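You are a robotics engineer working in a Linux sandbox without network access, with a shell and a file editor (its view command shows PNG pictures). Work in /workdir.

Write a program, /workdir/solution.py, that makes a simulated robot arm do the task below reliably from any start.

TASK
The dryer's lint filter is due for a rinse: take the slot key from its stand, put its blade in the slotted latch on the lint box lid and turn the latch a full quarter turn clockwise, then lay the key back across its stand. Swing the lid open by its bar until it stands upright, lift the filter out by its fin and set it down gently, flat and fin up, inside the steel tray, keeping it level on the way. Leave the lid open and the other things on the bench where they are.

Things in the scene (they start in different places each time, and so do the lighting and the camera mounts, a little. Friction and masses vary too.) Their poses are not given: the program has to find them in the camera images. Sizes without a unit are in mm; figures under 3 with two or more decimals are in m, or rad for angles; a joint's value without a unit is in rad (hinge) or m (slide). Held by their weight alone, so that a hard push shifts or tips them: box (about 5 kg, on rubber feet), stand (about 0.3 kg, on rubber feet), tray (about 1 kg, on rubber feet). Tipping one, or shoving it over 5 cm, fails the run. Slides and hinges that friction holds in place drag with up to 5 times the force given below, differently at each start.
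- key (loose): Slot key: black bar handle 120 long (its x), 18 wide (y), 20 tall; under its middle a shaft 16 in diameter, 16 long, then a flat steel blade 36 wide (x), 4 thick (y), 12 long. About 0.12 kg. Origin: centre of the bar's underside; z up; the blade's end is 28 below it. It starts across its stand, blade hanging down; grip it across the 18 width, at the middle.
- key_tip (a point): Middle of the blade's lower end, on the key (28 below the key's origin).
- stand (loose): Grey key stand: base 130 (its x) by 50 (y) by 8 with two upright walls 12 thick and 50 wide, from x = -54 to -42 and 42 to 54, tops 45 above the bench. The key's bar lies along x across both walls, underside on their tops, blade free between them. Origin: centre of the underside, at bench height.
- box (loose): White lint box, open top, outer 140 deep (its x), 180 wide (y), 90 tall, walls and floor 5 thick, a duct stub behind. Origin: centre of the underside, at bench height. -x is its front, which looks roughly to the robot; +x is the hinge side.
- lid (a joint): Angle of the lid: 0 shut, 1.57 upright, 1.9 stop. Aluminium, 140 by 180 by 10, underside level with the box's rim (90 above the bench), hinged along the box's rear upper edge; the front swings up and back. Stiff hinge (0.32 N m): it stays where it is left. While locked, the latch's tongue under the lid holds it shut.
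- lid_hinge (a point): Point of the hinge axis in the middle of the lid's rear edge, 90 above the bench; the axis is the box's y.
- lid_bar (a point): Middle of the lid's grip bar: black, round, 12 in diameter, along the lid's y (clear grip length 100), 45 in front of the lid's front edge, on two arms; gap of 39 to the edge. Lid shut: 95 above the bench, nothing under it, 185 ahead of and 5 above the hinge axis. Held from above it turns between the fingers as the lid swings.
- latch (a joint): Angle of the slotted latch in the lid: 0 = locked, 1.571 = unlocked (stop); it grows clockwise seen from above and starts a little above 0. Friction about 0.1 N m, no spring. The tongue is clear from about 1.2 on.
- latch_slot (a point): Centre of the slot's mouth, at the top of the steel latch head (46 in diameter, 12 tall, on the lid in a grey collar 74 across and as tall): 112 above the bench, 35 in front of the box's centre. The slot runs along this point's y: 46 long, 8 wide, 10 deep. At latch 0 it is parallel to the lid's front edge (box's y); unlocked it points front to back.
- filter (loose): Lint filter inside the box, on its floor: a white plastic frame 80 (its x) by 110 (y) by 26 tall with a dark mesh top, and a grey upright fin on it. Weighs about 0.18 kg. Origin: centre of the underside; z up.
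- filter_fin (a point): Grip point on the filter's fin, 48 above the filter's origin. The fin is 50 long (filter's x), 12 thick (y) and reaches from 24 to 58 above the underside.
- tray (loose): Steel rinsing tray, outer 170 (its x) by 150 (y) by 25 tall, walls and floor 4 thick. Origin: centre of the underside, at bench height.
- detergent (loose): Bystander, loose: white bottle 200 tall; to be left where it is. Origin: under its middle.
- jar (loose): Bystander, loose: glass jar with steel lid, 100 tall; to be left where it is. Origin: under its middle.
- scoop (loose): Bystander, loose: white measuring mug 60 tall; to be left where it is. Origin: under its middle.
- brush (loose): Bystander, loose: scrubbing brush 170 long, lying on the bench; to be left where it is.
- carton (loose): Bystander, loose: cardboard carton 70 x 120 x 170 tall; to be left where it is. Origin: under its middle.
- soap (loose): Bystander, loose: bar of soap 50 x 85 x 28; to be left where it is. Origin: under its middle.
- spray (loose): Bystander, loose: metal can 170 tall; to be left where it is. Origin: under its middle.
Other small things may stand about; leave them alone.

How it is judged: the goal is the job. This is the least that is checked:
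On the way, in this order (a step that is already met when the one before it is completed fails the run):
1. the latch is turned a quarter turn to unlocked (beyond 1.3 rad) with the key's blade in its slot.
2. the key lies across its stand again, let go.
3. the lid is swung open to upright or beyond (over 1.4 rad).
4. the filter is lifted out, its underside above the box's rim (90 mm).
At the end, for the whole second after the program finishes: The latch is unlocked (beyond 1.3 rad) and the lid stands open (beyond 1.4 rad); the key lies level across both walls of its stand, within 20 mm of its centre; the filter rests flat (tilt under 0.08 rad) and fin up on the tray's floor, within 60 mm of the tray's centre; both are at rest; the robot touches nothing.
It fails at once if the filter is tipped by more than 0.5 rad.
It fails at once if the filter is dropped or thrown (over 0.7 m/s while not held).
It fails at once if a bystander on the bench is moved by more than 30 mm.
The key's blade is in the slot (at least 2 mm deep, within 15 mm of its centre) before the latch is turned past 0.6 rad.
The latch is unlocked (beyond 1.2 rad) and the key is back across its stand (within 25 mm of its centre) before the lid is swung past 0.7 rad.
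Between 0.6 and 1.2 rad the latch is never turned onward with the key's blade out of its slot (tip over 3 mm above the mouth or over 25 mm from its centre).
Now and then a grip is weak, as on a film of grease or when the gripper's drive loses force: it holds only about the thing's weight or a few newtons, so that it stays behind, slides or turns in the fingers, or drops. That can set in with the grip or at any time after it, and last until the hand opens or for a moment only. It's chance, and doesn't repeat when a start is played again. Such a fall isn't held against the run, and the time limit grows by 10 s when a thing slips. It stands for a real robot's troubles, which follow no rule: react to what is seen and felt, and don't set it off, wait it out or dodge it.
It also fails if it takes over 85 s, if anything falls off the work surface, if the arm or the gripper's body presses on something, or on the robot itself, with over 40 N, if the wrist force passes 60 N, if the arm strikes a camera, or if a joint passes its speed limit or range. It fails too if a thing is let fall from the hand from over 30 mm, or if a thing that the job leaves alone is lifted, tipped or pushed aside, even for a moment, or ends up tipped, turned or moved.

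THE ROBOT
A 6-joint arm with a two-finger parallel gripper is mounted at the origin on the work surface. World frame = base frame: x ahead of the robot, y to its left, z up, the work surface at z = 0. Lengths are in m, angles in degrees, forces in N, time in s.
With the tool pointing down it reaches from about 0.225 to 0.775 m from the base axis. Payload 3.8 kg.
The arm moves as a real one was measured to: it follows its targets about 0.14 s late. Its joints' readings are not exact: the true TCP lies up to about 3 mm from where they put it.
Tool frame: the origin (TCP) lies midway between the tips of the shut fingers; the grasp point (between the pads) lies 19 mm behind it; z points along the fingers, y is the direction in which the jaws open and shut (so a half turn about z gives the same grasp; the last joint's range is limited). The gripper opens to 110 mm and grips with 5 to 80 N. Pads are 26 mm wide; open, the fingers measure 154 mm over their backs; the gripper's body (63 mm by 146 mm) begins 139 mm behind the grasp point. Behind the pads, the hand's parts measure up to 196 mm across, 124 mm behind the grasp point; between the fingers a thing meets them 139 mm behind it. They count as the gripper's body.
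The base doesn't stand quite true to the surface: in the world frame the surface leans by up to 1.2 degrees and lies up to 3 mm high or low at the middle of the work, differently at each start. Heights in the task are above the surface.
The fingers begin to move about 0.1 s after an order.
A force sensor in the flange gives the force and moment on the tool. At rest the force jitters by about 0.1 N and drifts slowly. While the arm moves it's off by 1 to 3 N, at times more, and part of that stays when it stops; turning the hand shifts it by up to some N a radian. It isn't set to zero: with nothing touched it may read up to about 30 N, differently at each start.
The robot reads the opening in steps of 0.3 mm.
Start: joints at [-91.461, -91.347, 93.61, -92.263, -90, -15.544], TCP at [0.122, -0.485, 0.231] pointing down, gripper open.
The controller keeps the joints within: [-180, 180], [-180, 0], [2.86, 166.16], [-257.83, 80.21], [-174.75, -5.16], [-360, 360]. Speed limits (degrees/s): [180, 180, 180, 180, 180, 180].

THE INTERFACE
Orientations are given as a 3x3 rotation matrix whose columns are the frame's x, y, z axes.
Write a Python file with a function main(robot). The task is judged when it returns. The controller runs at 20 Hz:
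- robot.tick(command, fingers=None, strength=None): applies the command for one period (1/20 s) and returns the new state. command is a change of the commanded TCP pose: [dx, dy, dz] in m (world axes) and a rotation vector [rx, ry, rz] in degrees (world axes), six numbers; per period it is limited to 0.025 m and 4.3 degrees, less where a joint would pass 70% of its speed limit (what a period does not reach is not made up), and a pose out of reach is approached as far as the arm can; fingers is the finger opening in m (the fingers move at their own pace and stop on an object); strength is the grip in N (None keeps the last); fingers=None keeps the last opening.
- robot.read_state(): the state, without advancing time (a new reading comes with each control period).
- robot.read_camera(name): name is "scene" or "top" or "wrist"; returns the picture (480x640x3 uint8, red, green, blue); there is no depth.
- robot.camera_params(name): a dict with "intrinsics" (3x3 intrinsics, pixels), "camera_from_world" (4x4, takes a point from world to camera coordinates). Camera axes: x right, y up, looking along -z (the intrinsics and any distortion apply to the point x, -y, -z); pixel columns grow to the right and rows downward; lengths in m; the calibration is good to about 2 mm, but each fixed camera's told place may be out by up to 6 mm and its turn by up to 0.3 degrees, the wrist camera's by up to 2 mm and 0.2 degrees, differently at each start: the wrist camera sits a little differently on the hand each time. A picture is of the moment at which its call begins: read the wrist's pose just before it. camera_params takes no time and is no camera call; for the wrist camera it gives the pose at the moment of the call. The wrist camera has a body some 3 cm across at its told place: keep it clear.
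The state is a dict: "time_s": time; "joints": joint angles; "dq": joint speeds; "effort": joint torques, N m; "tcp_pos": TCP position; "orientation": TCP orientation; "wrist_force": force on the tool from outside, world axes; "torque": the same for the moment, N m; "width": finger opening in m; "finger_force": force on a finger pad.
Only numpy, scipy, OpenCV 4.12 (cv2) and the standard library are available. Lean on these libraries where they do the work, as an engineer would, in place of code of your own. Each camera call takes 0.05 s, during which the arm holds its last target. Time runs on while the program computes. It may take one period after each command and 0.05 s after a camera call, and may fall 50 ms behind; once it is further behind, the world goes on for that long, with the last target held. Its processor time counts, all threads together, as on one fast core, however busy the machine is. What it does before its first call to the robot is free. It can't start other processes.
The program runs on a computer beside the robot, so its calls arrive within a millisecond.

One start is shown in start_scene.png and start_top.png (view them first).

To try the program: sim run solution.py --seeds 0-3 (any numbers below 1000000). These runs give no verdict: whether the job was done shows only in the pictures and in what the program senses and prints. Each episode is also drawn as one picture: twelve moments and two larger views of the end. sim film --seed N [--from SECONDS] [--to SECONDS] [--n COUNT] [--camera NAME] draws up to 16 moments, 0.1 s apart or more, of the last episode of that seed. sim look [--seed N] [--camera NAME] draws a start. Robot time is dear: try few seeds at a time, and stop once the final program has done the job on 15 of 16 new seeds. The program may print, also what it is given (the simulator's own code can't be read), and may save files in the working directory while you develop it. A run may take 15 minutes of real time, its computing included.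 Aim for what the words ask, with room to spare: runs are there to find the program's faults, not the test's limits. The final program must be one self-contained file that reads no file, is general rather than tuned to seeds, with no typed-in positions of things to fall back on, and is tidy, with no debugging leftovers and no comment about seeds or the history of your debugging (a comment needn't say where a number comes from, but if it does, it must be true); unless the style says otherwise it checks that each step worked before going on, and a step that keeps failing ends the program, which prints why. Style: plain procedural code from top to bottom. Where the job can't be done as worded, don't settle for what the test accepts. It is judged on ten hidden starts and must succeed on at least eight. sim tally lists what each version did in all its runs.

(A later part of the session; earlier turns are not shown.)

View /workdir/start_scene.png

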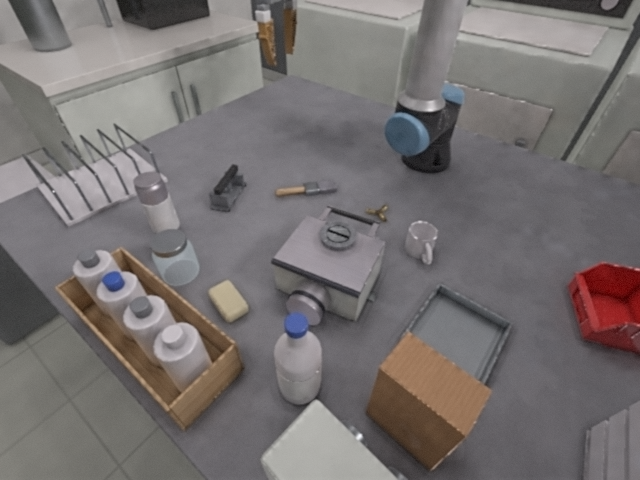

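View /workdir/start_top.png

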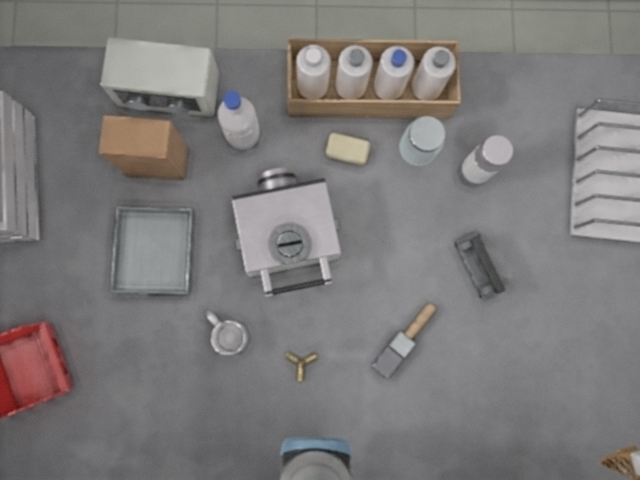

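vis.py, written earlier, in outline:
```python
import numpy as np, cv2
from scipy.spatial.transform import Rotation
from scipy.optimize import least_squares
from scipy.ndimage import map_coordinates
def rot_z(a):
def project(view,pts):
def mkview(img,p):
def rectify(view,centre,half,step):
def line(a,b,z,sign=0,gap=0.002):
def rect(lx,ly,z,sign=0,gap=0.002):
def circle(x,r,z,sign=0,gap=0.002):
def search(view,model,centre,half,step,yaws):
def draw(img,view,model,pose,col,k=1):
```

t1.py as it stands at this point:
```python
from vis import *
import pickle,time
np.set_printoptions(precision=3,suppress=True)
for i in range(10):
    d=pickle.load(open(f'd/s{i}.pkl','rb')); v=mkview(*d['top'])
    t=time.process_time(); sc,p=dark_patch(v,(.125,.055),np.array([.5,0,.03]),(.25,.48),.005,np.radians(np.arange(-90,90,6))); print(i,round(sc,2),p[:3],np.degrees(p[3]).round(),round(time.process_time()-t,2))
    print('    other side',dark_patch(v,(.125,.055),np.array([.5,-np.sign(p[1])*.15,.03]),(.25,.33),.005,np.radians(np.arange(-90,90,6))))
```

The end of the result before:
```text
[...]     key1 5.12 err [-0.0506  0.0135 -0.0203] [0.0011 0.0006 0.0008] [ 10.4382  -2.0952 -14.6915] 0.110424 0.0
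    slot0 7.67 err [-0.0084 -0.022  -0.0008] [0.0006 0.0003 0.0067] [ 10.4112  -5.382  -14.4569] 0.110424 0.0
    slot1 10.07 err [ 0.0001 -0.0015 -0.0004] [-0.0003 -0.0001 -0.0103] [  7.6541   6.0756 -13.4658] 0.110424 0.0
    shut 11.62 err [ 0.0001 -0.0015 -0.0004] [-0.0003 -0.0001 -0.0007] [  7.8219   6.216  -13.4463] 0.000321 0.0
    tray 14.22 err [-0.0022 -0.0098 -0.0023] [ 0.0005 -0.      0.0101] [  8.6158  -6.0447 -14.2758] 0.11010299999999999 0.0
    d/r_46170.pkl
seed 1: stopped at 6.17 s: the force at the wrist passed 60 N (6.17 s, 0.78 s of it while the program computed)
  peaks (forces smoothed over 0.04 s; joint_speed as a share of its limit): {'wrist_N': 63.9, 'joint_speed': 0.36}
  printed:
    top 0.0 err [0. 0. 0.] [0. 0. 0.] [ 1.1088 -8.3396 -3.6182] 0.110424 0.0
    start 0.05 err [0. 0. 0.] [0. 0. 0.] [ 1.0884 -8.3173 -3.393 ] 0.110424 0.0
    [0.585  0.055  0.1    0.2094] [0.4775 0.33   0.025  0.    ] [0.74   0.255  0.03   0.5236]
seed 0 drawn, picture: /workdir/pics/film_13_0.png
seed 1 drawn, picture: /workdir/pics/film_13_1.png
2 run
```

```bash
cd /workdir; python3 -c "
import cv2,numpy as np,pickle
SH,LOG=pickle.load(open('d/r_46170.pkl','rb'))
im=[s[1][...,::-1] for s in SH[2:]]
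cv2.imwrite('m.png',np.vstack([np.hstack(im[i:i+3]) for i in (0,3)]))
print([(round(l['time_s'],2),round(l['width'],4)) for l in LOG if 10<l['time_s']<11.7])"
```

View /workdir/m.png

View /workdir/pics/film_13_0.png

```text
[(10.03, 0.1104), (10.07, 0.1104), (10.18, 0.1104), (10.22, 0.1104), (10.28, 0.1014), (10.32, 0.0844), (10.38, 0.0648), (10.43, 0.0446), (10.47, 0.0238), (10.53, 0.0083), (10.57, 0.0029), (10.62, 0.001), (10.68, 0.0003), (10.72, 0.0003), (10.78, 0.0003), (10.82, 0.0003), (10.88, 0.0003), (10.93, 0.0003), (10.97, 0.0003), (11.03, 0.0003), (11.07, 0.0003), (11.12, 0.0003), (11.18, 0.0003), (11.22, 0.0003), (11.28, 0.0003), (11.32, 0.0003), (11.38, 0.0003), (11.43, 0.0003), (11.47, 0.0003), (11.53, 0.0003), (11.57, 0.0003), (11.62, 0.0003)]
```

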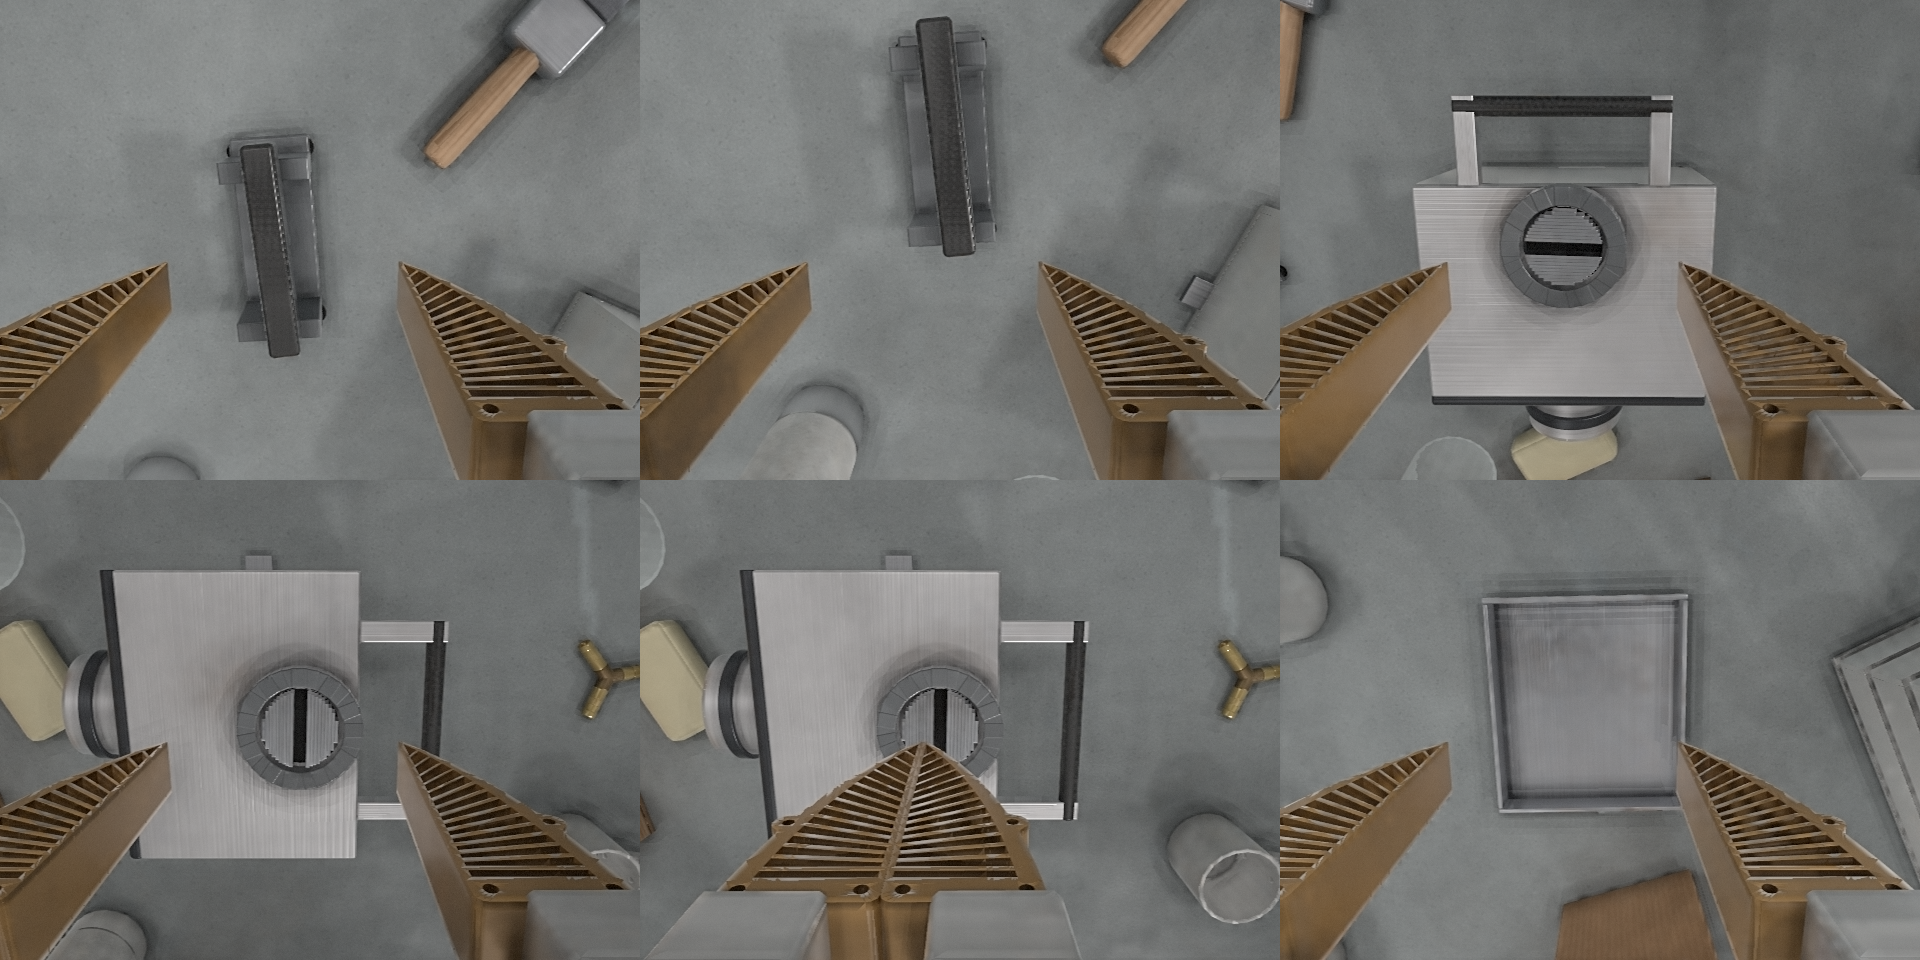

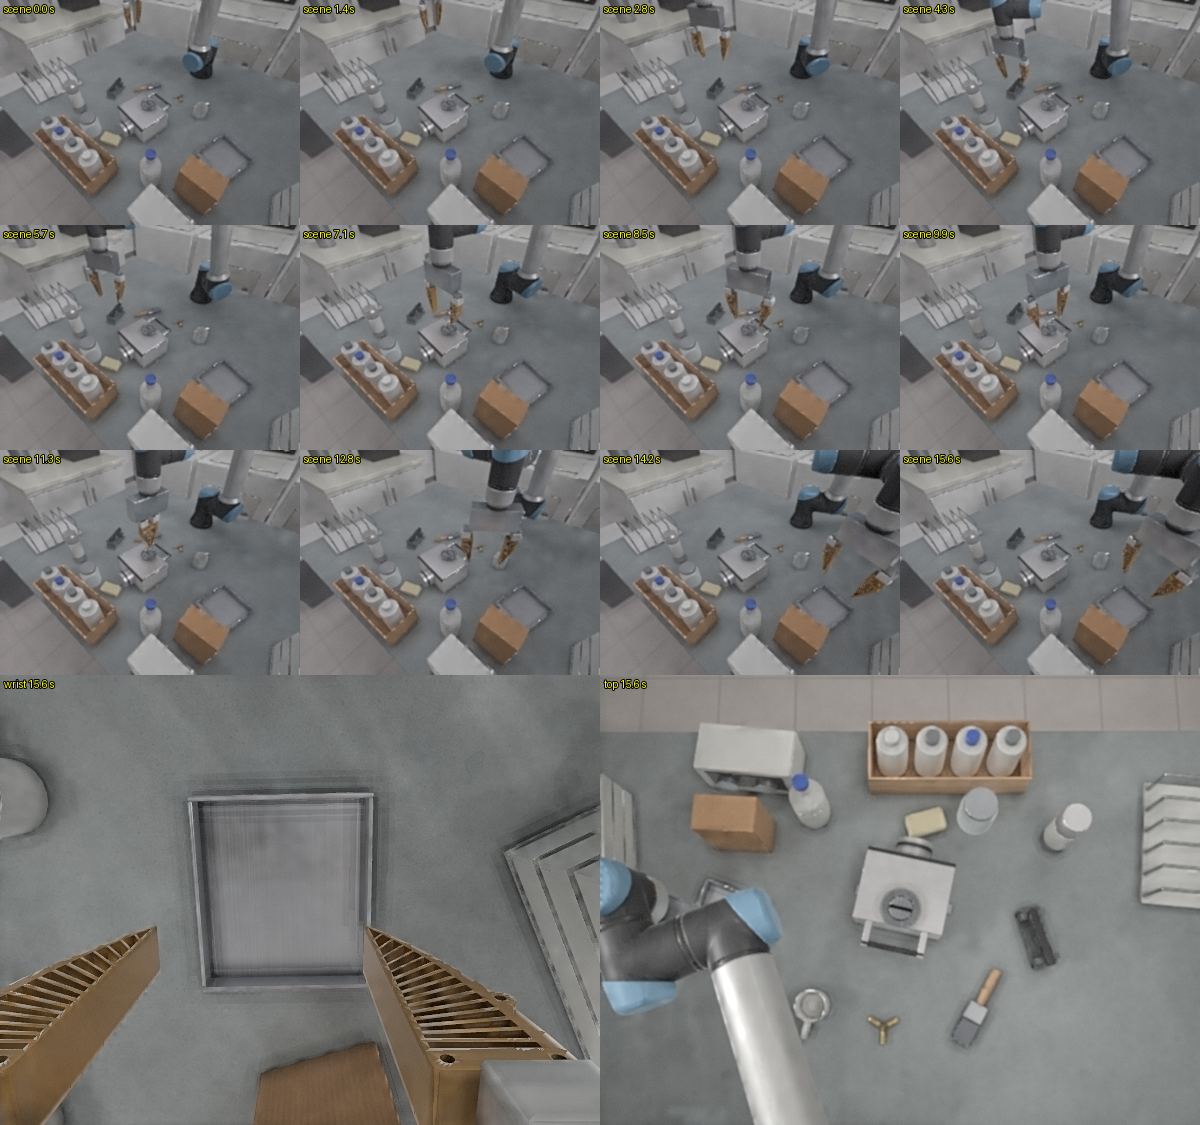

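```bash
cd /workdir; python3 -c "
import cv2,numpy as np,pickle
SH,LOG=pickle.load(open('d/r_46170.pkl','rb'))
z=lambda i,y,x:cv2.resize(SH[i][1][y:y+260,x:x+150,::-1],None,fx=4,fy=4,interpolation=cv2.INTER_CUBIC)
cv2.imwrite('m.png',np.hstack([z(2,115,200),z(3,5,225),z(6,130,225)]))"
cat > t1.py <<'E'
from vis import *
import pickle,time
np.set_printoptions(precision=3,suppress=True)
def dark_patches(view,size,centre,half,step,yaws,rim=0.012):
    n=int((np.hypot(*size)/2+2*rim)/step)+1; half=np.array(half)+n*step
    g=np.log(rectify(dict(view,grey=view['rgb'].max(axis=2).astype(np.float32)),centre,half,step)+10)
    X,Y=np.meshgrid(*[np.arange(-n,n+1)*step]*2); S=[]
    for yaw in yaws:
        u,v=X*np.cos(yaw)+Y*np.sin(yaw),Y*np.cos(yaw)-X*np.sin(yaw)
        du,dv=abs(u)-size[0]/2,abs(v)-size[1]/2
        ring=(np.maximum(du,dv)>rim/3)&(np.maximum(du,dv)<rim*4/3)
        masks=[(du<0)&(dv<0),ring&(dv<0)&(u>0),ring&(dv<0)&(u<0),ring&(du<0)&(v>0),ring&(du<0)&(v<0)]
        m=[cv2.matchTemplate(g,(k/k.sum()).astype(np.float32),cv2.TM_CCORR) for k in masks]
        S.append((np.min(m[1:],axis=0)+np.mean(m[1:],axis=0))/2-m[0])
    B=np.max(S,0);A=np.argmax(S,0);out=[]
    for k in range(6):
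        _,sc,_,loc=cv2.minMaxLoc(B); cv2.circle(B,loc,12,-9,-1)
        out.append((sc,np.array([*(centre[:2]-half+(np.array(loc)+n)*step),centre[2],yaws[A[loc[1],loc[0]]]])))
    return out
for i in range(10):
    d=pickle.load(open(f'd/s{i}.pkl','rb')); v=mkview(*d['top']); w=mkview(*d['scene']); print(i)
    for sc,p in dark_patches(v,(.125,.055),np.array([.5,0,.03]),(.25,.48),.005,np.radians(np.arange(-90,90,6))):
        a,q=search(v,KEY,np.r_[p[:2],.065],(.02,.02),.002,p[3]+np.radians(np.arange(-21,22,3)))
        b,r=search(w,KEY,np.r_[q[:2],.06],(.012,.012),.002,q[3]+np.radians(np.arange(-3,4,3)))
        def dk(v,q):
            u=project(v,np.c_[np.linspace(-.05,.05,20),np.zeros((20,2))]@rot_z(q[3]).T+q[:3]); return np.percentile(map_coordinates(v['rgb'].max(2),u.T[::-1],order=1),75)/np.median(v['grey'])
        print('   ',round(sc,2),q[:2],np.degrees(q[3]).round(),round(a,2),round(b,2),dk(v,q).round(2),dk(w,r).round(2))
E
python3 t1.py
```

View /workdir/m.png

```text
0
    0.37 [ 0.507 -0.307] 21.0 0.69 0.54 0.61 0.56
    0.18 [ 0.48  -0.004] 75.0 0.65 0.19 0.55 1.11
    0.17 [ 0.719 -0.079] -69.0 0.41 0.33 0.87 0.94
    0.16 [ 0.563 -0.015] 60.0 0.29 0.21 1.07 1.36
    0.11 [ 0.681 -0.007] 75.0 0.57 0.43 0.62 0.92
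    0.11 [ 0.465 -0.282] -24.0 0.28 0.14 0.98 1.11
1
    0.28 [0.728 0.253] 9.0 0.54 0.35 0.63 0.97
    0.22 [ 0.499 -0.351] -3.0 0.51 0.8 0.58 0.36
    0.21 [0.65  0.178] 21.0 0.43 0.5 0.71 0.63
    0.18 [0.384 0.325] -90.0 0.72 0.02 0.67 0.97
    0.18 [0.268 0.137] 3.0 0.44 0.15 0.79 0.91
    0.17 [0.766 0.03 ] 18.0 0.39 0.22 0.79 0.97
2
    0.26 [ 0.485 -0.32 ] -30.0 0.8 0.39 0.61 0.72
    0.18 [ 0.459 -0.01 ] 78.0 0.64 0.28 0.57 1.02
    0.17 [ 0.678 -0.067] 9.0 0.29 0.23 1.04 0.97
    0.16 [0.685 0.309] 87.0 0.67 0.04 0.65 1.25
    0.14 [ 0.73  -0.022] -21.0 0.34 0.1 0.96 1.07
    0.12 [ 0.542 -0.013] 66.0 0.26 0.25 1.04 1.39
3
    0.31 [ 0.518 -0.352] -24.0 0.82 0.59 0.54 0.62
    0.23 [ 0.442 -0.024] -84.0 0.71 0.12 0.52 1.07
    0.18 [ 0.652 -0.074] -108.0 0.41 0.18 0.87 1.04
    0.18 [0.68  0.306] 84.0 0.49 0.08 0.72 1.22
    0.14 [ 0.64  -0.036] -90.0 0.58 0.13 0.54 1.05
    0.14 [ 0.526 -0.031] -105.0 0.29 0.31 1.01 1.12
4
    0.32 [ 0.531 -0.32 ] -18.0 0.59 0.83 0.57 0.46
    0.22 [ 0.706 -0.065] -90.0 0.48 0.23 0.96 1.04
    0.2 [0.492 0.038] 81.0 0.67 0.29 0.54 1.1
    0.19 [0.68  0.303] 93.0 0.59 0.09 0.71 1.18
    0.17 [ 0.705 -0.035] -93.0 0.58 0.2 0.78 1.02
    0.15 [ 0.567 -0.005] 63.0 0.28 0.23 1.2 1.16
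5
    0.3 [0.518 0.   ] -90.0 0.69 0.29 0.53 1.14
    0.3 [ 0.713 -0.082] 99.0 0.74 0.32 0.67 1.04
    0.25 [0.717 0.1  ] 48.0 0.43 0.38 0.73 0.69
    0.25 [ 0.488 -0.332] 15.0 0.57 0.58 0.57 0.4
    0.22 [0.425 0.268] -24.0 0.67 0.36 0.73 0.88
    0.21 [0.325 0.128] 66.0 0.5 0.14 0.87 1.45
6
    0.38 [0.54  0.337] -15.0 0.77 0.58 0.64 0.83
    0.27 [0.337 0.467] 24.0 0.87 0.69 0.78 0.97
    0.21 [ 0.71 -0.05] -87.0 0.48 0.13 0.87 0.87
    0.21 [0.375 0.483] 15.0 0.61 0.59 0.81 0.97
    0.19 [0.388 0.128] 15.0 0.35 0.39 0.96 1.19
    0.17 [ 0.711 -0.084] -87.0 0.5 0.11 0.82 0.86
7
    0.36 [ 0.527 -0.337] 27.0 0.61 0.63 0.57 0.55
    0.2 [ 0.701 -0.046] 99.0 0.55 0.13 0.94 1.05
    0.18 [0.473 0.045] 81.0 0.64 0.24 0.55 1.14
    0.16 [0.557 0.027] 90.0 0.3 0.25 1.02 1.25
    0.15 [0.68  0.301] 90.0 0.63 0.03 0.67 1.25
    0.14 [0.694 0.01 ] -90.0 0.35 0.08 0.91 1.03
8
    0.23 [0.458 0.02 ] -84.0 0.61 0.16 0.53 1.12
    0.22 [0.525 0.32 ] -9.0 0.81 0.4 0.61 0.6
    0.15 [0.712 0.329] -84.0 0.41 0.49 0.78 0.73
    0.14 [0.655 0.055] -81.0 0.46 0.14 0.8 0.9
    0.14 [0.54  0.024] -99.0 0.36 0.26 1.34 1.27
    0.14 [0.493 0.319] 15.0 0.34 0.38 0.75 1.05
9
    0.31 [0.525 0.358] 27.0 0.73 0.72 0.69 0.49
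    0.29 [ 0.493 -0.024] -81.0 0.69 0.28 0.58 1.04
    0.25 [ 0.717 -0.061] 96.0 0.73 0.23 0.67 1.1
    0.22 [0.677 0.325] 75.0 0.4 0.04 0.77 1.4
    0.17 [0.328 0.161] 39.0 0.47 0.11 0.87 1.23
    0.14 [ 0.708 -0.309] 63.0 0.38 0.43 0.9 1.04
```

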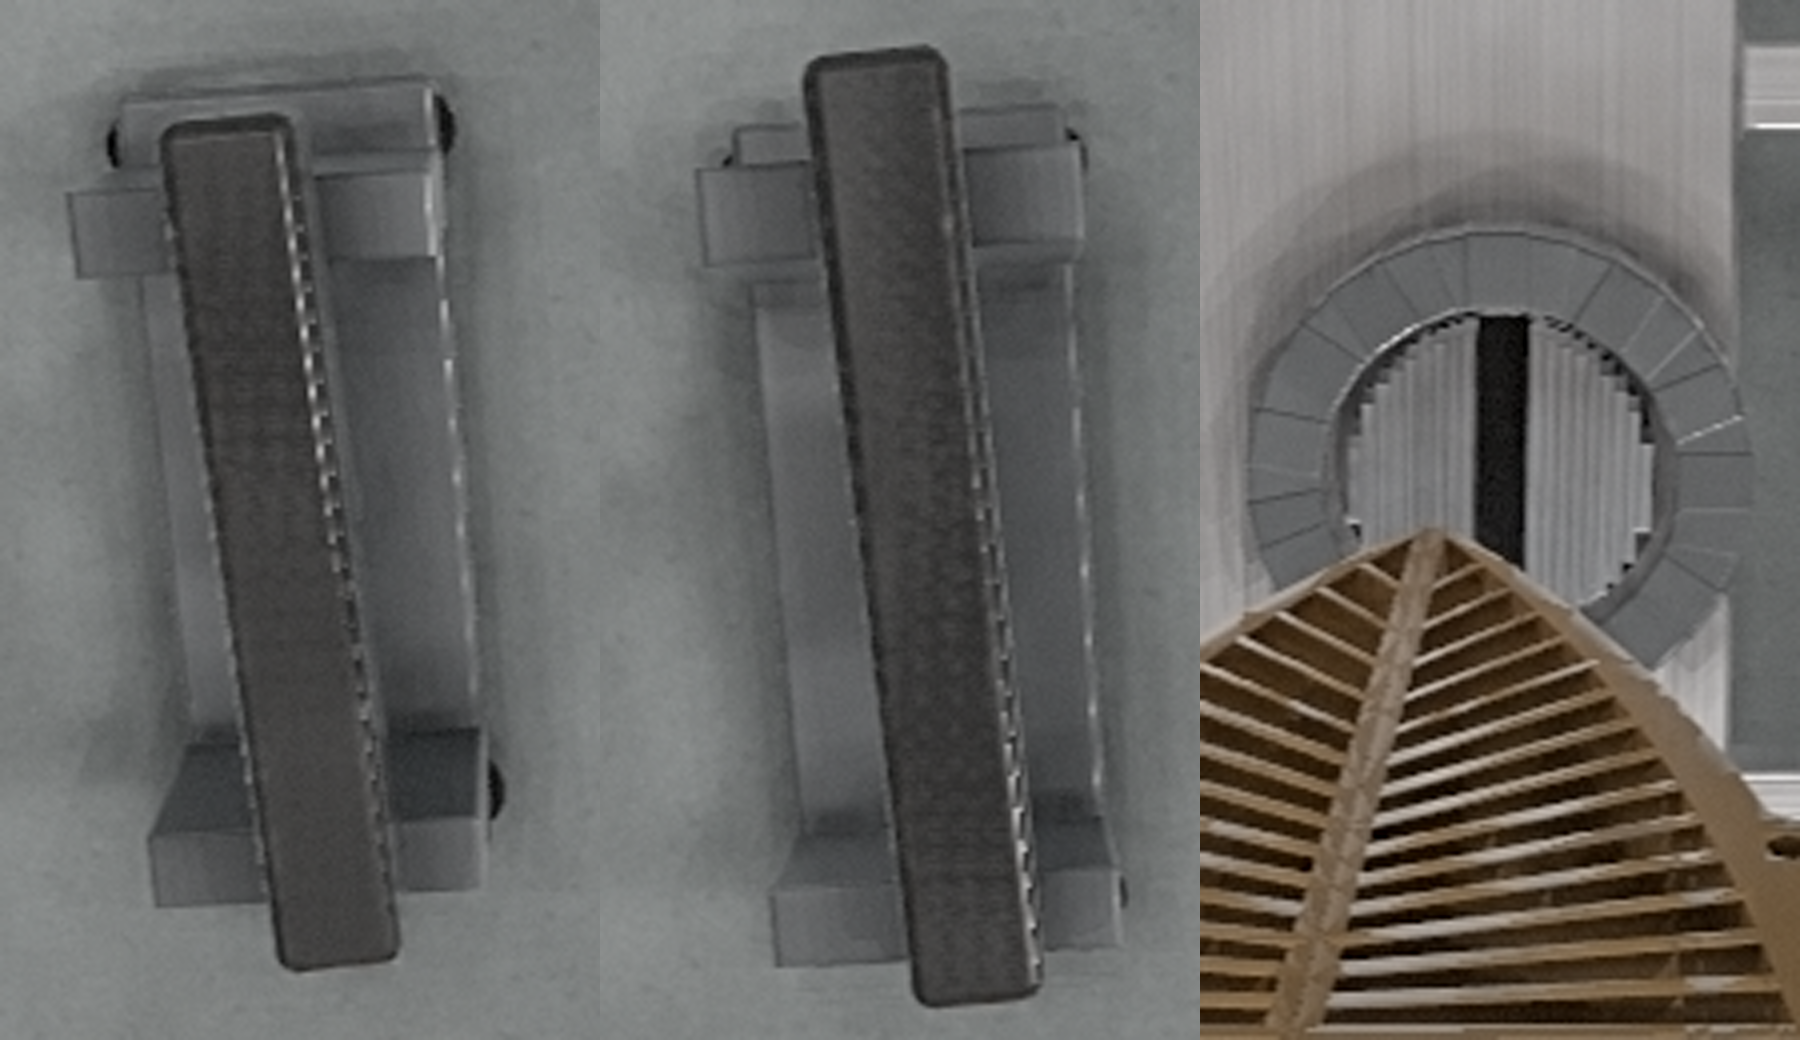

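```bash
cd /workdir; cat > a_head.py <<'E'
"""Unlock the lint box with the slot key, open its lid and move the filter to the rinsing tray.

The fixed cameras find things roughly; the wrist camera measures them by fitting their outlines.
A pose is [x, y, z, yaw, pitch, roll]. Lengths are in m and angles in rad.
"""
import cv2
import numpy as np
from scipy.ndimage import map_coordinates, uniform_filter1d
from scipy.optimize import least_squares
from scipy.spatial.transform import Rotation

cv2.setNumThreads(1)

PERIOD = 0.05
UP = np.array([0.0, 0.0, 1.0])
QUARTER = np.pi / 2
PAD_DEPTH = 0.019       # grasp point behind the TCP
TRIES = 4

hand = {}               # commanded pose, latest state, wrist camera correction


class Failed(Exception):
    """A step cannot be completed."""


class Upset(Exception):
    """An attempt went wrong; the step may be tried again."""


# ---------------------------------------------------------------- geometry and outlines

def make_pose(pos, yaw, pitch=0.0):
    return np.array([*pos, yaw, pitch, 0.0])


def axes(pose):
    return Rotation.from_euler("ZYX", pose[3:6]).as_matrix()


def place(pose, points):
    """World coordinates of points given in the frame of a pose."""
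    return np.asarray(points) @ axes(pose).T + pose[:3]


def pointing_down(yaw):
    return Rotation.from_euler("ZX", [yaw, np.pi]).as_matrix()


def half_turn(angle):
    """The angle wrapped to within a quarter turn of zero."""
    return (angle + QUARTER) % np.pi - QUARTER


def spread(centre, reach_deg, step_deg):
    return centre + np.radians(np.arange(-reach_deg, reach_deg + 1e-6, step_deg))


# An outline has one row per edge point: position (3), normal (3) and polarity
# (+1: brighter along the normal, -1: darker, 0: either).

def line(a, b, polarity, z=0.0):
    """Straight edge whose normal points to the right of a -> b."""
    along = np.subtract(b, a)
    length = np.linalg.norm(along)
    count = max(int(length / 0.002), 3)
    return np.array([[*(a + t * along), z, along[1] / length, -along[0] / length, 0, polarity]
                     for t in (np.arange(count) + 0.5) / count])


def rectangle(size_x, size_y, polarity, z=0.0):
    corners = np.array([[-1, -1], [1, -1], [1, 1], [-1, 1]]) * [size_x / 2, size_y / 2]
    return np.vstack([line(corners[i - 1], corners[i], polarity, z) for i in range(4)])


def strip(a, b, width, polarity, z=0.0):
    """The two long edges of a strip from a to b."""
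    side = line(a, b, 0)[0, 3:5] * width / 2
    return np.vstack([line(a + side, b + side, polarity, z), line(b - side, a - side, polarity, z)])


def circle(x, radius, polarity, z=0.0):
    return np.array([[x + radius * np.cos(a), radius * np.sin(a), z, np.cos(a), np.sin(a), 0, polarity]
                     for a in np.arange(0, 2 * np.pi, 0.002 / radius)])


# Each outline's origin is the middle of the thing's top face.
LID_PLATE = np.vstack([strip((-0.068, 0), (0.064, 0), 0.180, -1), circle(-0.035, 0.037, 1, 0.012)])
LID_BAR = strip((-0.115, -0.048), (-0.115, 0.048), 0.012, 1, -0.005)
LID_ARMS = np.vstack([strip((-0.108, y), (-0.072, y), 0.012, -1) for y in (-0.056, 0.056)])
LID = np.vstack([LID_PLATE, LID_BAR, LID_ARMS, line((0.066, -0.09), (0.066, 0.09), -1)])
SLOT = rectangle(0.046, 0.008, 1)
KEY = rectangle(0.120, 0.018, 1)
TRAY = np.vstack([rectangle(0.170, 0.150, 0), rectangle(0.162, 0.142, 0)])
FILTER = rectangle(0.080, 0.110, 0)


# ---------------------------------------------------------------- vision

def snap(robot, camera="wrist"):
    """A picture with its projection matrix. Coloured pixels (the fingers, clutter) are marked as useless."""
    state, params = robot.read_state(), robot.camera_params(camera)
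    rgb = robot.read_camera(camera).astype(np.float32)
    matrix = params["intrinsics"] @ np.diag([1, -1, -1]) @ np.asarray(params["camera_from_world"])[:3]
    if camera == "wrist":
        matrix[:, 3] -= matrix[:, :3] @ state["orientation"] @ hand["camera_shift"]
    coloured = cv2.cvtColor(cv2.blur(rgb, (3, 3)) + 20, cv2.COLOR_RGB2HSV)[..., 1] > 0.27
    useful = 1 - cv2.dilate(coloured.astype(np.float32), np.ones((5, 5)))
    return {"shade": np.log(rgb @ np.float32([0, 0.3, 0.7]) + 10), "useful": useful,
            "matrix": matrix, "tool": state["orientation"]}


def project(view, points):
    p = points @ view["matrix"][:, :3].T + view["matrix"][:, 3]
    return p[..., :2] / p[..., 2:]


def sample(image, pixels):
    return map_coordinates(image, [pixels[..., 1], pixels[..., 0]], order=1)


def rectify(view, layer, centre, half, cell):
    """The picture resampled on a level plane about centre: columns along x, rows along y."""
    plane = [[cell, 0, centre[0] - half[0]], [0, cell, centre[1] - half[1]], [0, 0, centre[2]], [0, 0, 1]]
    size = tuple(int(2 * h / cell) + 1 for h in half)
    return cv2.warpPerspective(view[layer], view["matrix"] @ plane, size, borderMode=cv2.BORDER_REPLICATE,
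                               flags=cv2.INTER_LINEAR | cv2.WARP_INVERSE_MAP)


def search(view, outline, centre, half, cell, yaws):
    """Score (0 to 1) and pose of the best match of a level outline within centre +- half."""
    n = int(np.linalg.norm(outline[:, :2], axis=1).max() / cell) + 3
    half = np.add(half, n * cell)
    shade = cv2.GaussianBlur(rectify(view, "shade", centre, half, cell), (0, 0), 0.8)
    gy, gx = np.gradient(shade)
    gain = rectify(view, "useful", centre, half, cell) / np.sqrt(gx ** 2 + gy ** 2 + 0.025 ** 2)
    gx, gy = gx * gain, gy * gain
    field = cv2.GaussianBlur(np.dstack([gx, gy, gx * gx - gy * gy, 2 * gx * gy]), (0, 0), 0.8)
    signed, unsigned = outline[:, 6], outline[:, 6] == 0
    matches = []
    for yaw in yaws:
        turned = make_pose((0, 0, 0), yaw)
        col, row, _ = (np.rint(place(turned, outline[:, :3]) / cell).astype(int) + n).T
        nx, ny, _ = place(turned, outline[:, 3:6]).T
        template = np.zeros((2 * n + 1, 2 * n + 1, 4), np.float32)
        np.add.at(template, (row, col),
                  np.c_[signed * nx, signed * ny, unsigned * (nx * nx - ny * ny), unsigned * 2 * nx * ny])
        _, score, _, at = cv2.minMaxLoc(cv2.matchTemplate(field, template, cv2.TM_CCORR))
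        xy = centre[:2] - half + np.add(at, n) * cell
        matches.append((score / len(outline), make_pose((*xy, centre[2]), yaw)))
    return max(matches, key=lambda match: match[0])


def edge_profiles(view, outline, pose, offsets):
    """Pixels and normals of a projected outline, and the edge strength at offsets along each normal."""
    pixels = project(view, place(pose, outline[:, :3]))
    along = project(view, place(pose, outline[:, :3] + 1e-3 * np.cross(UP, outline[:, 3:6]))) - pixels
    normals = along[:, ::-1] * [-1, 1] / np.linalg.norm(along, axis=1, keepdims=True)
    at = pixels[:, None] + normals[:, None] * np.asarray(offsets)[:, None]
    ahead, behind = at + normals[:, None], at - normals[:, None]
    rise = sample(view["shade"], ahead) - sample(view["shade"], behind)
    seen = sample(view["useful"], ahead) * sample(view["useful"], behind) > 0.99
    strength = np.where(outline[:, 6:] == 0, np.abs(rise), rise * outline[:, 6:])
    return pixels, normals, strength * seen, seen.all(axis=1)


def support(view, outline, pose):
    """Share of an outline's visible points that lie on an edge of the picture."""
    _, _, strength, seen = edge_profiles(view, outline, pose, [-1.0, 0.0, 1.0])
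    return np.sum(strength[seen].max(axis=1, initial=0) > 0.06) / max(seen.sum(), 0.5 * len(outline))


def fit(views, outline, pose, free, reaches=(5, 3, 2)):
    """Pull an outline onto the edges of wrist pictures, looking `reaches` pixels far in turn.

    `free` indexes the pose's six numbers followed by the camera's shift along the tool's x and y.
    Returns the pose and that shift.
    """
    values, free = np.r_[pose, 0.0, 0.0], list(free)

    def seen_from(view):
        return values[:6] - np.r_[view["tool"][:, :2] @ values[6:], 0, 0, 0]

    def misfit(guess):
        values[free] = guess
        return np.concatenate([
            weights * np.sum((project(view, place(seen_from(view), outline[:, :3])) - edges) * normals, axis=1)
            for view, edges, normals, weights in found])

    for reach in reaches:
        offsets = np.arange(-reach, reach + 0.1, 0.25)
        found = []
        for view in views:
            pixels, normals, strength, seen = edge_profiles(view, outline, seen_from(view), offsets)
            strength = uniform_filter1d(strength, 3, axis=0) * np.exp(-0.3 * (offsets / reach) ** 2)
            edges = pixels + normals * offsets[strength.argmax(axis=1), None]
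            found.append((view, edges, normals, seen * np.clip(strength.max(axis=1) / 0.12, 0, 1)))
        values[free] = least_squares(misfit, values[free], loss="soft_l1", f_scale=0.5,
                                     x_scale="jac", max_nfev=12).x
    return values[:6], np.r_[values[6:], 0.0]


def dark_patches(view, size, centre, half, count):
    """Contrast and pose of the rectangles of this size that are darkest against all four of their sides."""
    cell, yaws = 0.005, spread(0, 87, 6)
    n = int((np.hypot(*size) / 2 + 0.024) / cell) + 1
    half = np.add(half, n * cell)
    shade = rectify(view, "shade", centre, half, cell)
    shade = np.where(rectify(view, "useful", centre, half, cell) > 0.5, shade, np.median(shade))
    x, y = np.meshgrid(*[np.arange(-n, n + 1) * cell] * 2)
    contrasts = []
    for yaw in yaws:
        u, v = x * np.cos(yaw) + y * np.sin(yaw), y * np.cos(yaw) - x * np.sin(yaw)
        du, dv = abs(u) - size[0] / 2, abs(v) - size[1] / 2
        ring = abs(np.maximum(du, dv) - 0.010) < 0.006
        ends, sides = ring & (dv < 0), ring & (du < 0)
        inside, *around = [cv2.matchTemplate(shade, np.float32(mask / mask.sum()), cv2.TM_CCORR) for mask in
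                           ((du < 0) & (dv < 0), ends & (u > 0), ends & (u < 0), sides & (v > 0), sides & (v < 0))]
        contrasts.append((np.min(around, axis=0) + np.mean(around, axis=0)) / 2 - inside)
    best, best_yaw = np.max(contrasts, axis=0), yaws[np.argmax(contrasts, axis=0)]
    patches = []
    for _ in range(count):
        _, contrast, _, at = cv2.minMaxLoc(best)
        cv2.circle(best, at, 12, -9, -1)
        xy = centre[:2] - half + np.add(at, n) * cell
        patches.append((contrast, make_pose((*xy, centre[2]), best_yaw[at[::-1]])))
    return patches

E
cat > off.py <<'E'
import pickle, numpy as np, cv2, time
np.set_printoptions(precision=4,suppress=True,linewidth=160)
from a_head import *
hand['camera_shift']=np.zeros(3)
class R:
    def __init__(s,sh): s.sh=sh
    def read_state(s): return s.sh[3]
    def camera_params(s,c): return s.sh[2]
    def read_camera(s,c): return s.sh[1]
def V(sh,c='wrist'):
    v=snap(R(sh),c); v['rgb']=sh[1]; return v
def over(v,items,k=2):
    im=cv2.resize(v['rgb'][...,::-1],None,fx=k,fy=k,interpolation=cv2.INTER_CUBIC)
    for M,p in items:
        for u in project(v,place(p,M[:,:3])): cv2.circle(im,tuple(np.rint((u+.5)*k-.5).astype(int).tolist()),1 if k>1 else 0,(0,0,255),-1)
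    return im
E
cat > t2.py <<'E'
from off import *
SH,LOG=pickle.load(open('d/r_46170.pkl','rb'))
vs=[V(s) for s in SH]
t=time.process_time()
sc,p=search(vs[4],LID,np.array([.595,-.0225,.1]),(.025,.025),.0015,spread(-.21,4,1)); print(sc,p,time.process_time()-t)
for fr in ((0,1,2,3),(0,1,2,3,6,7),range(8)):
  for M in (LID,np.vstack([LID_PLATE,LID_BAR])):
    q,sh=fit(vs[4:6],M,p,fr,(8,4,2)); print(q,sh,[support(v,LID,q) for v in vs[4:6]],time.process_time()-t)
hand['camera_shift']=sh; vs=[V(s) for s in SH]
for nm,M in dict(L=line((-.068,-.09),(.064,-.09),-1),Rr=line((.064,.09),(-.068,.09),-1),rear=line((0.066, -0.09), (0.066, 0.09), -1),front=line((-.07,.09),(-.07,.065),0),circ=circle(-.035,.037,1,.012),b1=LID_BAR[:48],b2=LID_BAR[48:],a1=LID_ARMS[:18],a2=LID_ARMS[18:36],a3=LID_ARMS[36:54],a4=LID_ARMS[54:]).items():
    o=np.arange(-6,6,.1); print(nm,[o[edge_profiles(v,M,q,o)[2].mean(0).argmax()].round(1) for v in vs[4:6]])
c=place(q,[-.035,0,.012]); sc,s=search(vs[5],SLOT,c,(.004,.004),.0007,spread(q[3]+QUARTER,90,3)); print(c,sc,s)
for vv in (vs[4:5],vs[5:6],vs[4:6]): s2,_=fit(vv,SLOT,s,(0,1,3)); print(s2)
sc,k=search(vs[2],KEY,np.array([.507,-.307,.063]),(.02,.02),.001,spread(.3,12,2)); print(sc,k)
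for vv in (vs[2:3],vs[3:4],vs[2:4]): k2,_=fit(vv,KEY,k,(0,1,2,3),(8,4,2)); print(k2,support(vv[0],KEY,k2))
sc,t=search(vs[7],TRAY,np.array([.52,.35,.025]),(.03,.03),.0012,spread(-.36,6,1.5)); print(sc,t)
t,_=fit(vs[7:],TRAY,t,(0,1,2,3)); print(t,support(vs[7],TRAY,t))
cv2.imwrite('m.png',np.vstack([np.hstack([over(vs[4],[(LID,q),(SLOT,s2)]),over(vs[5],[(LID,q),(SLOT,s2)])]),np.hstack([over(vs[3],[(KEY,k2)]),over(vs[7],[(TRAY,t)])])]))
E
python3 t2.py
```

View /workdir/m.png

```text
0.524300659901997 [ 0.5925 -0.0265  0.1    -0.21    0.      0.    ] 0.05682327999999992
[ 0.5908 -0.025   0.1057 -0.204   0.      0.    ] [0. 0. 0.] [np.float64(0.7658643326039387), np.float64(0.8774193548387097)] 0.09683164
[ 0.5901 -0.0249  0.1032 -0.2083  0.      0.    ] [0. 0. 0.] [np.float64(0.5686274509803921), np.float64(0.7918454935622318)] 0.12485053999999995
[ 0.5892 -0.0257  0.1027 -0.2127  0.      0.    ] [-0.0015 -0.0007  0.    ] [np.float64(0.6847826086956522), np.float64(0.4989293361884368)] 0.16849287000000013
[ 0.5887 -0.0254  0.1014 -0.2103  0.      0.    ] [-0.0018 -0.0009  0.    ] [np.float64(0.5381263616557734), np.float64(0.40425531914893614)] 0.20357292000000005
[ 0.589  -0.0254  0.1053 -0.2181 -0.0396 -0.019 ] [-0.0011 -0.0012  0.    ] [np.float64(0.8221258134490239), np.float64(0.6258064516129033)] 0.2453354299999999
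[ 0.5885 -0.0255  0.1005 -0.2103  0.0108  0.0117] [-0.002  -0.0011  0.    ] [np.float64(0.5239130434782608), np.float64(0.3617021276595745)] 0.2784318800000001
L [np.float64(-0.4), np.float64(-1.2)]
Rr [np.float64(0.1), np.float64(-0.3)]
rear [np.float64(5.9), np.float64(5.9)]
front [np.float64(-0.4), np.float64(-1.2)]
circ [np.float64(0.3), np.float64(-0.0)]
b1 [np.float64(-1.0), np.float64(-0.9)]
b2 [np.float64(-0.6), np.float64(-0.1)]
a1 [np.float64(-0.3), np.float64(0.3)]
a2 [np.float64(0.1), np.float64(-0.2)]
a3 [np.float64(-1.2), np.float64(-1.1)]
a4 [np.float64(0.9), np.float64(-0.3)]
[ 0.5544 -0.0183  0.1128] 0.8991365079526548 [ 0.5539 -0.0209  0.1128  1.3082  0.      0.    ]
[ 0.5547 -0.0183  0.1128  1.325   0.      0.    ]
[ 0.5536 -0.0207  0.1128  1.325   0.      0.    ]
[ 0.5545 -0.0188  0.1128  1.326   0.      0.    ]
0.4952629199926404 [ 0.5   -0.305  0.063  0.3    0.     0.   ]
[ 0.5002 -0.3049  0.0602  0.313   0.      0.    ] 0.9565217391304348
[ 0.4998 -0.305   0.0594  0.3157  0.      0.    ] 0.9347826086956522
[ 0.5    -0.3049  0.0602  0.3142  0.      0.    ] 0.9565217391304348
0.7275466182990856 [ 0.5272  0.3548  0.025  -0.36    0.      0.    ]
[ 0.5272  0.3547  0.0318 -0.3483  0.      0.    ] 0.9538714991762768
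```

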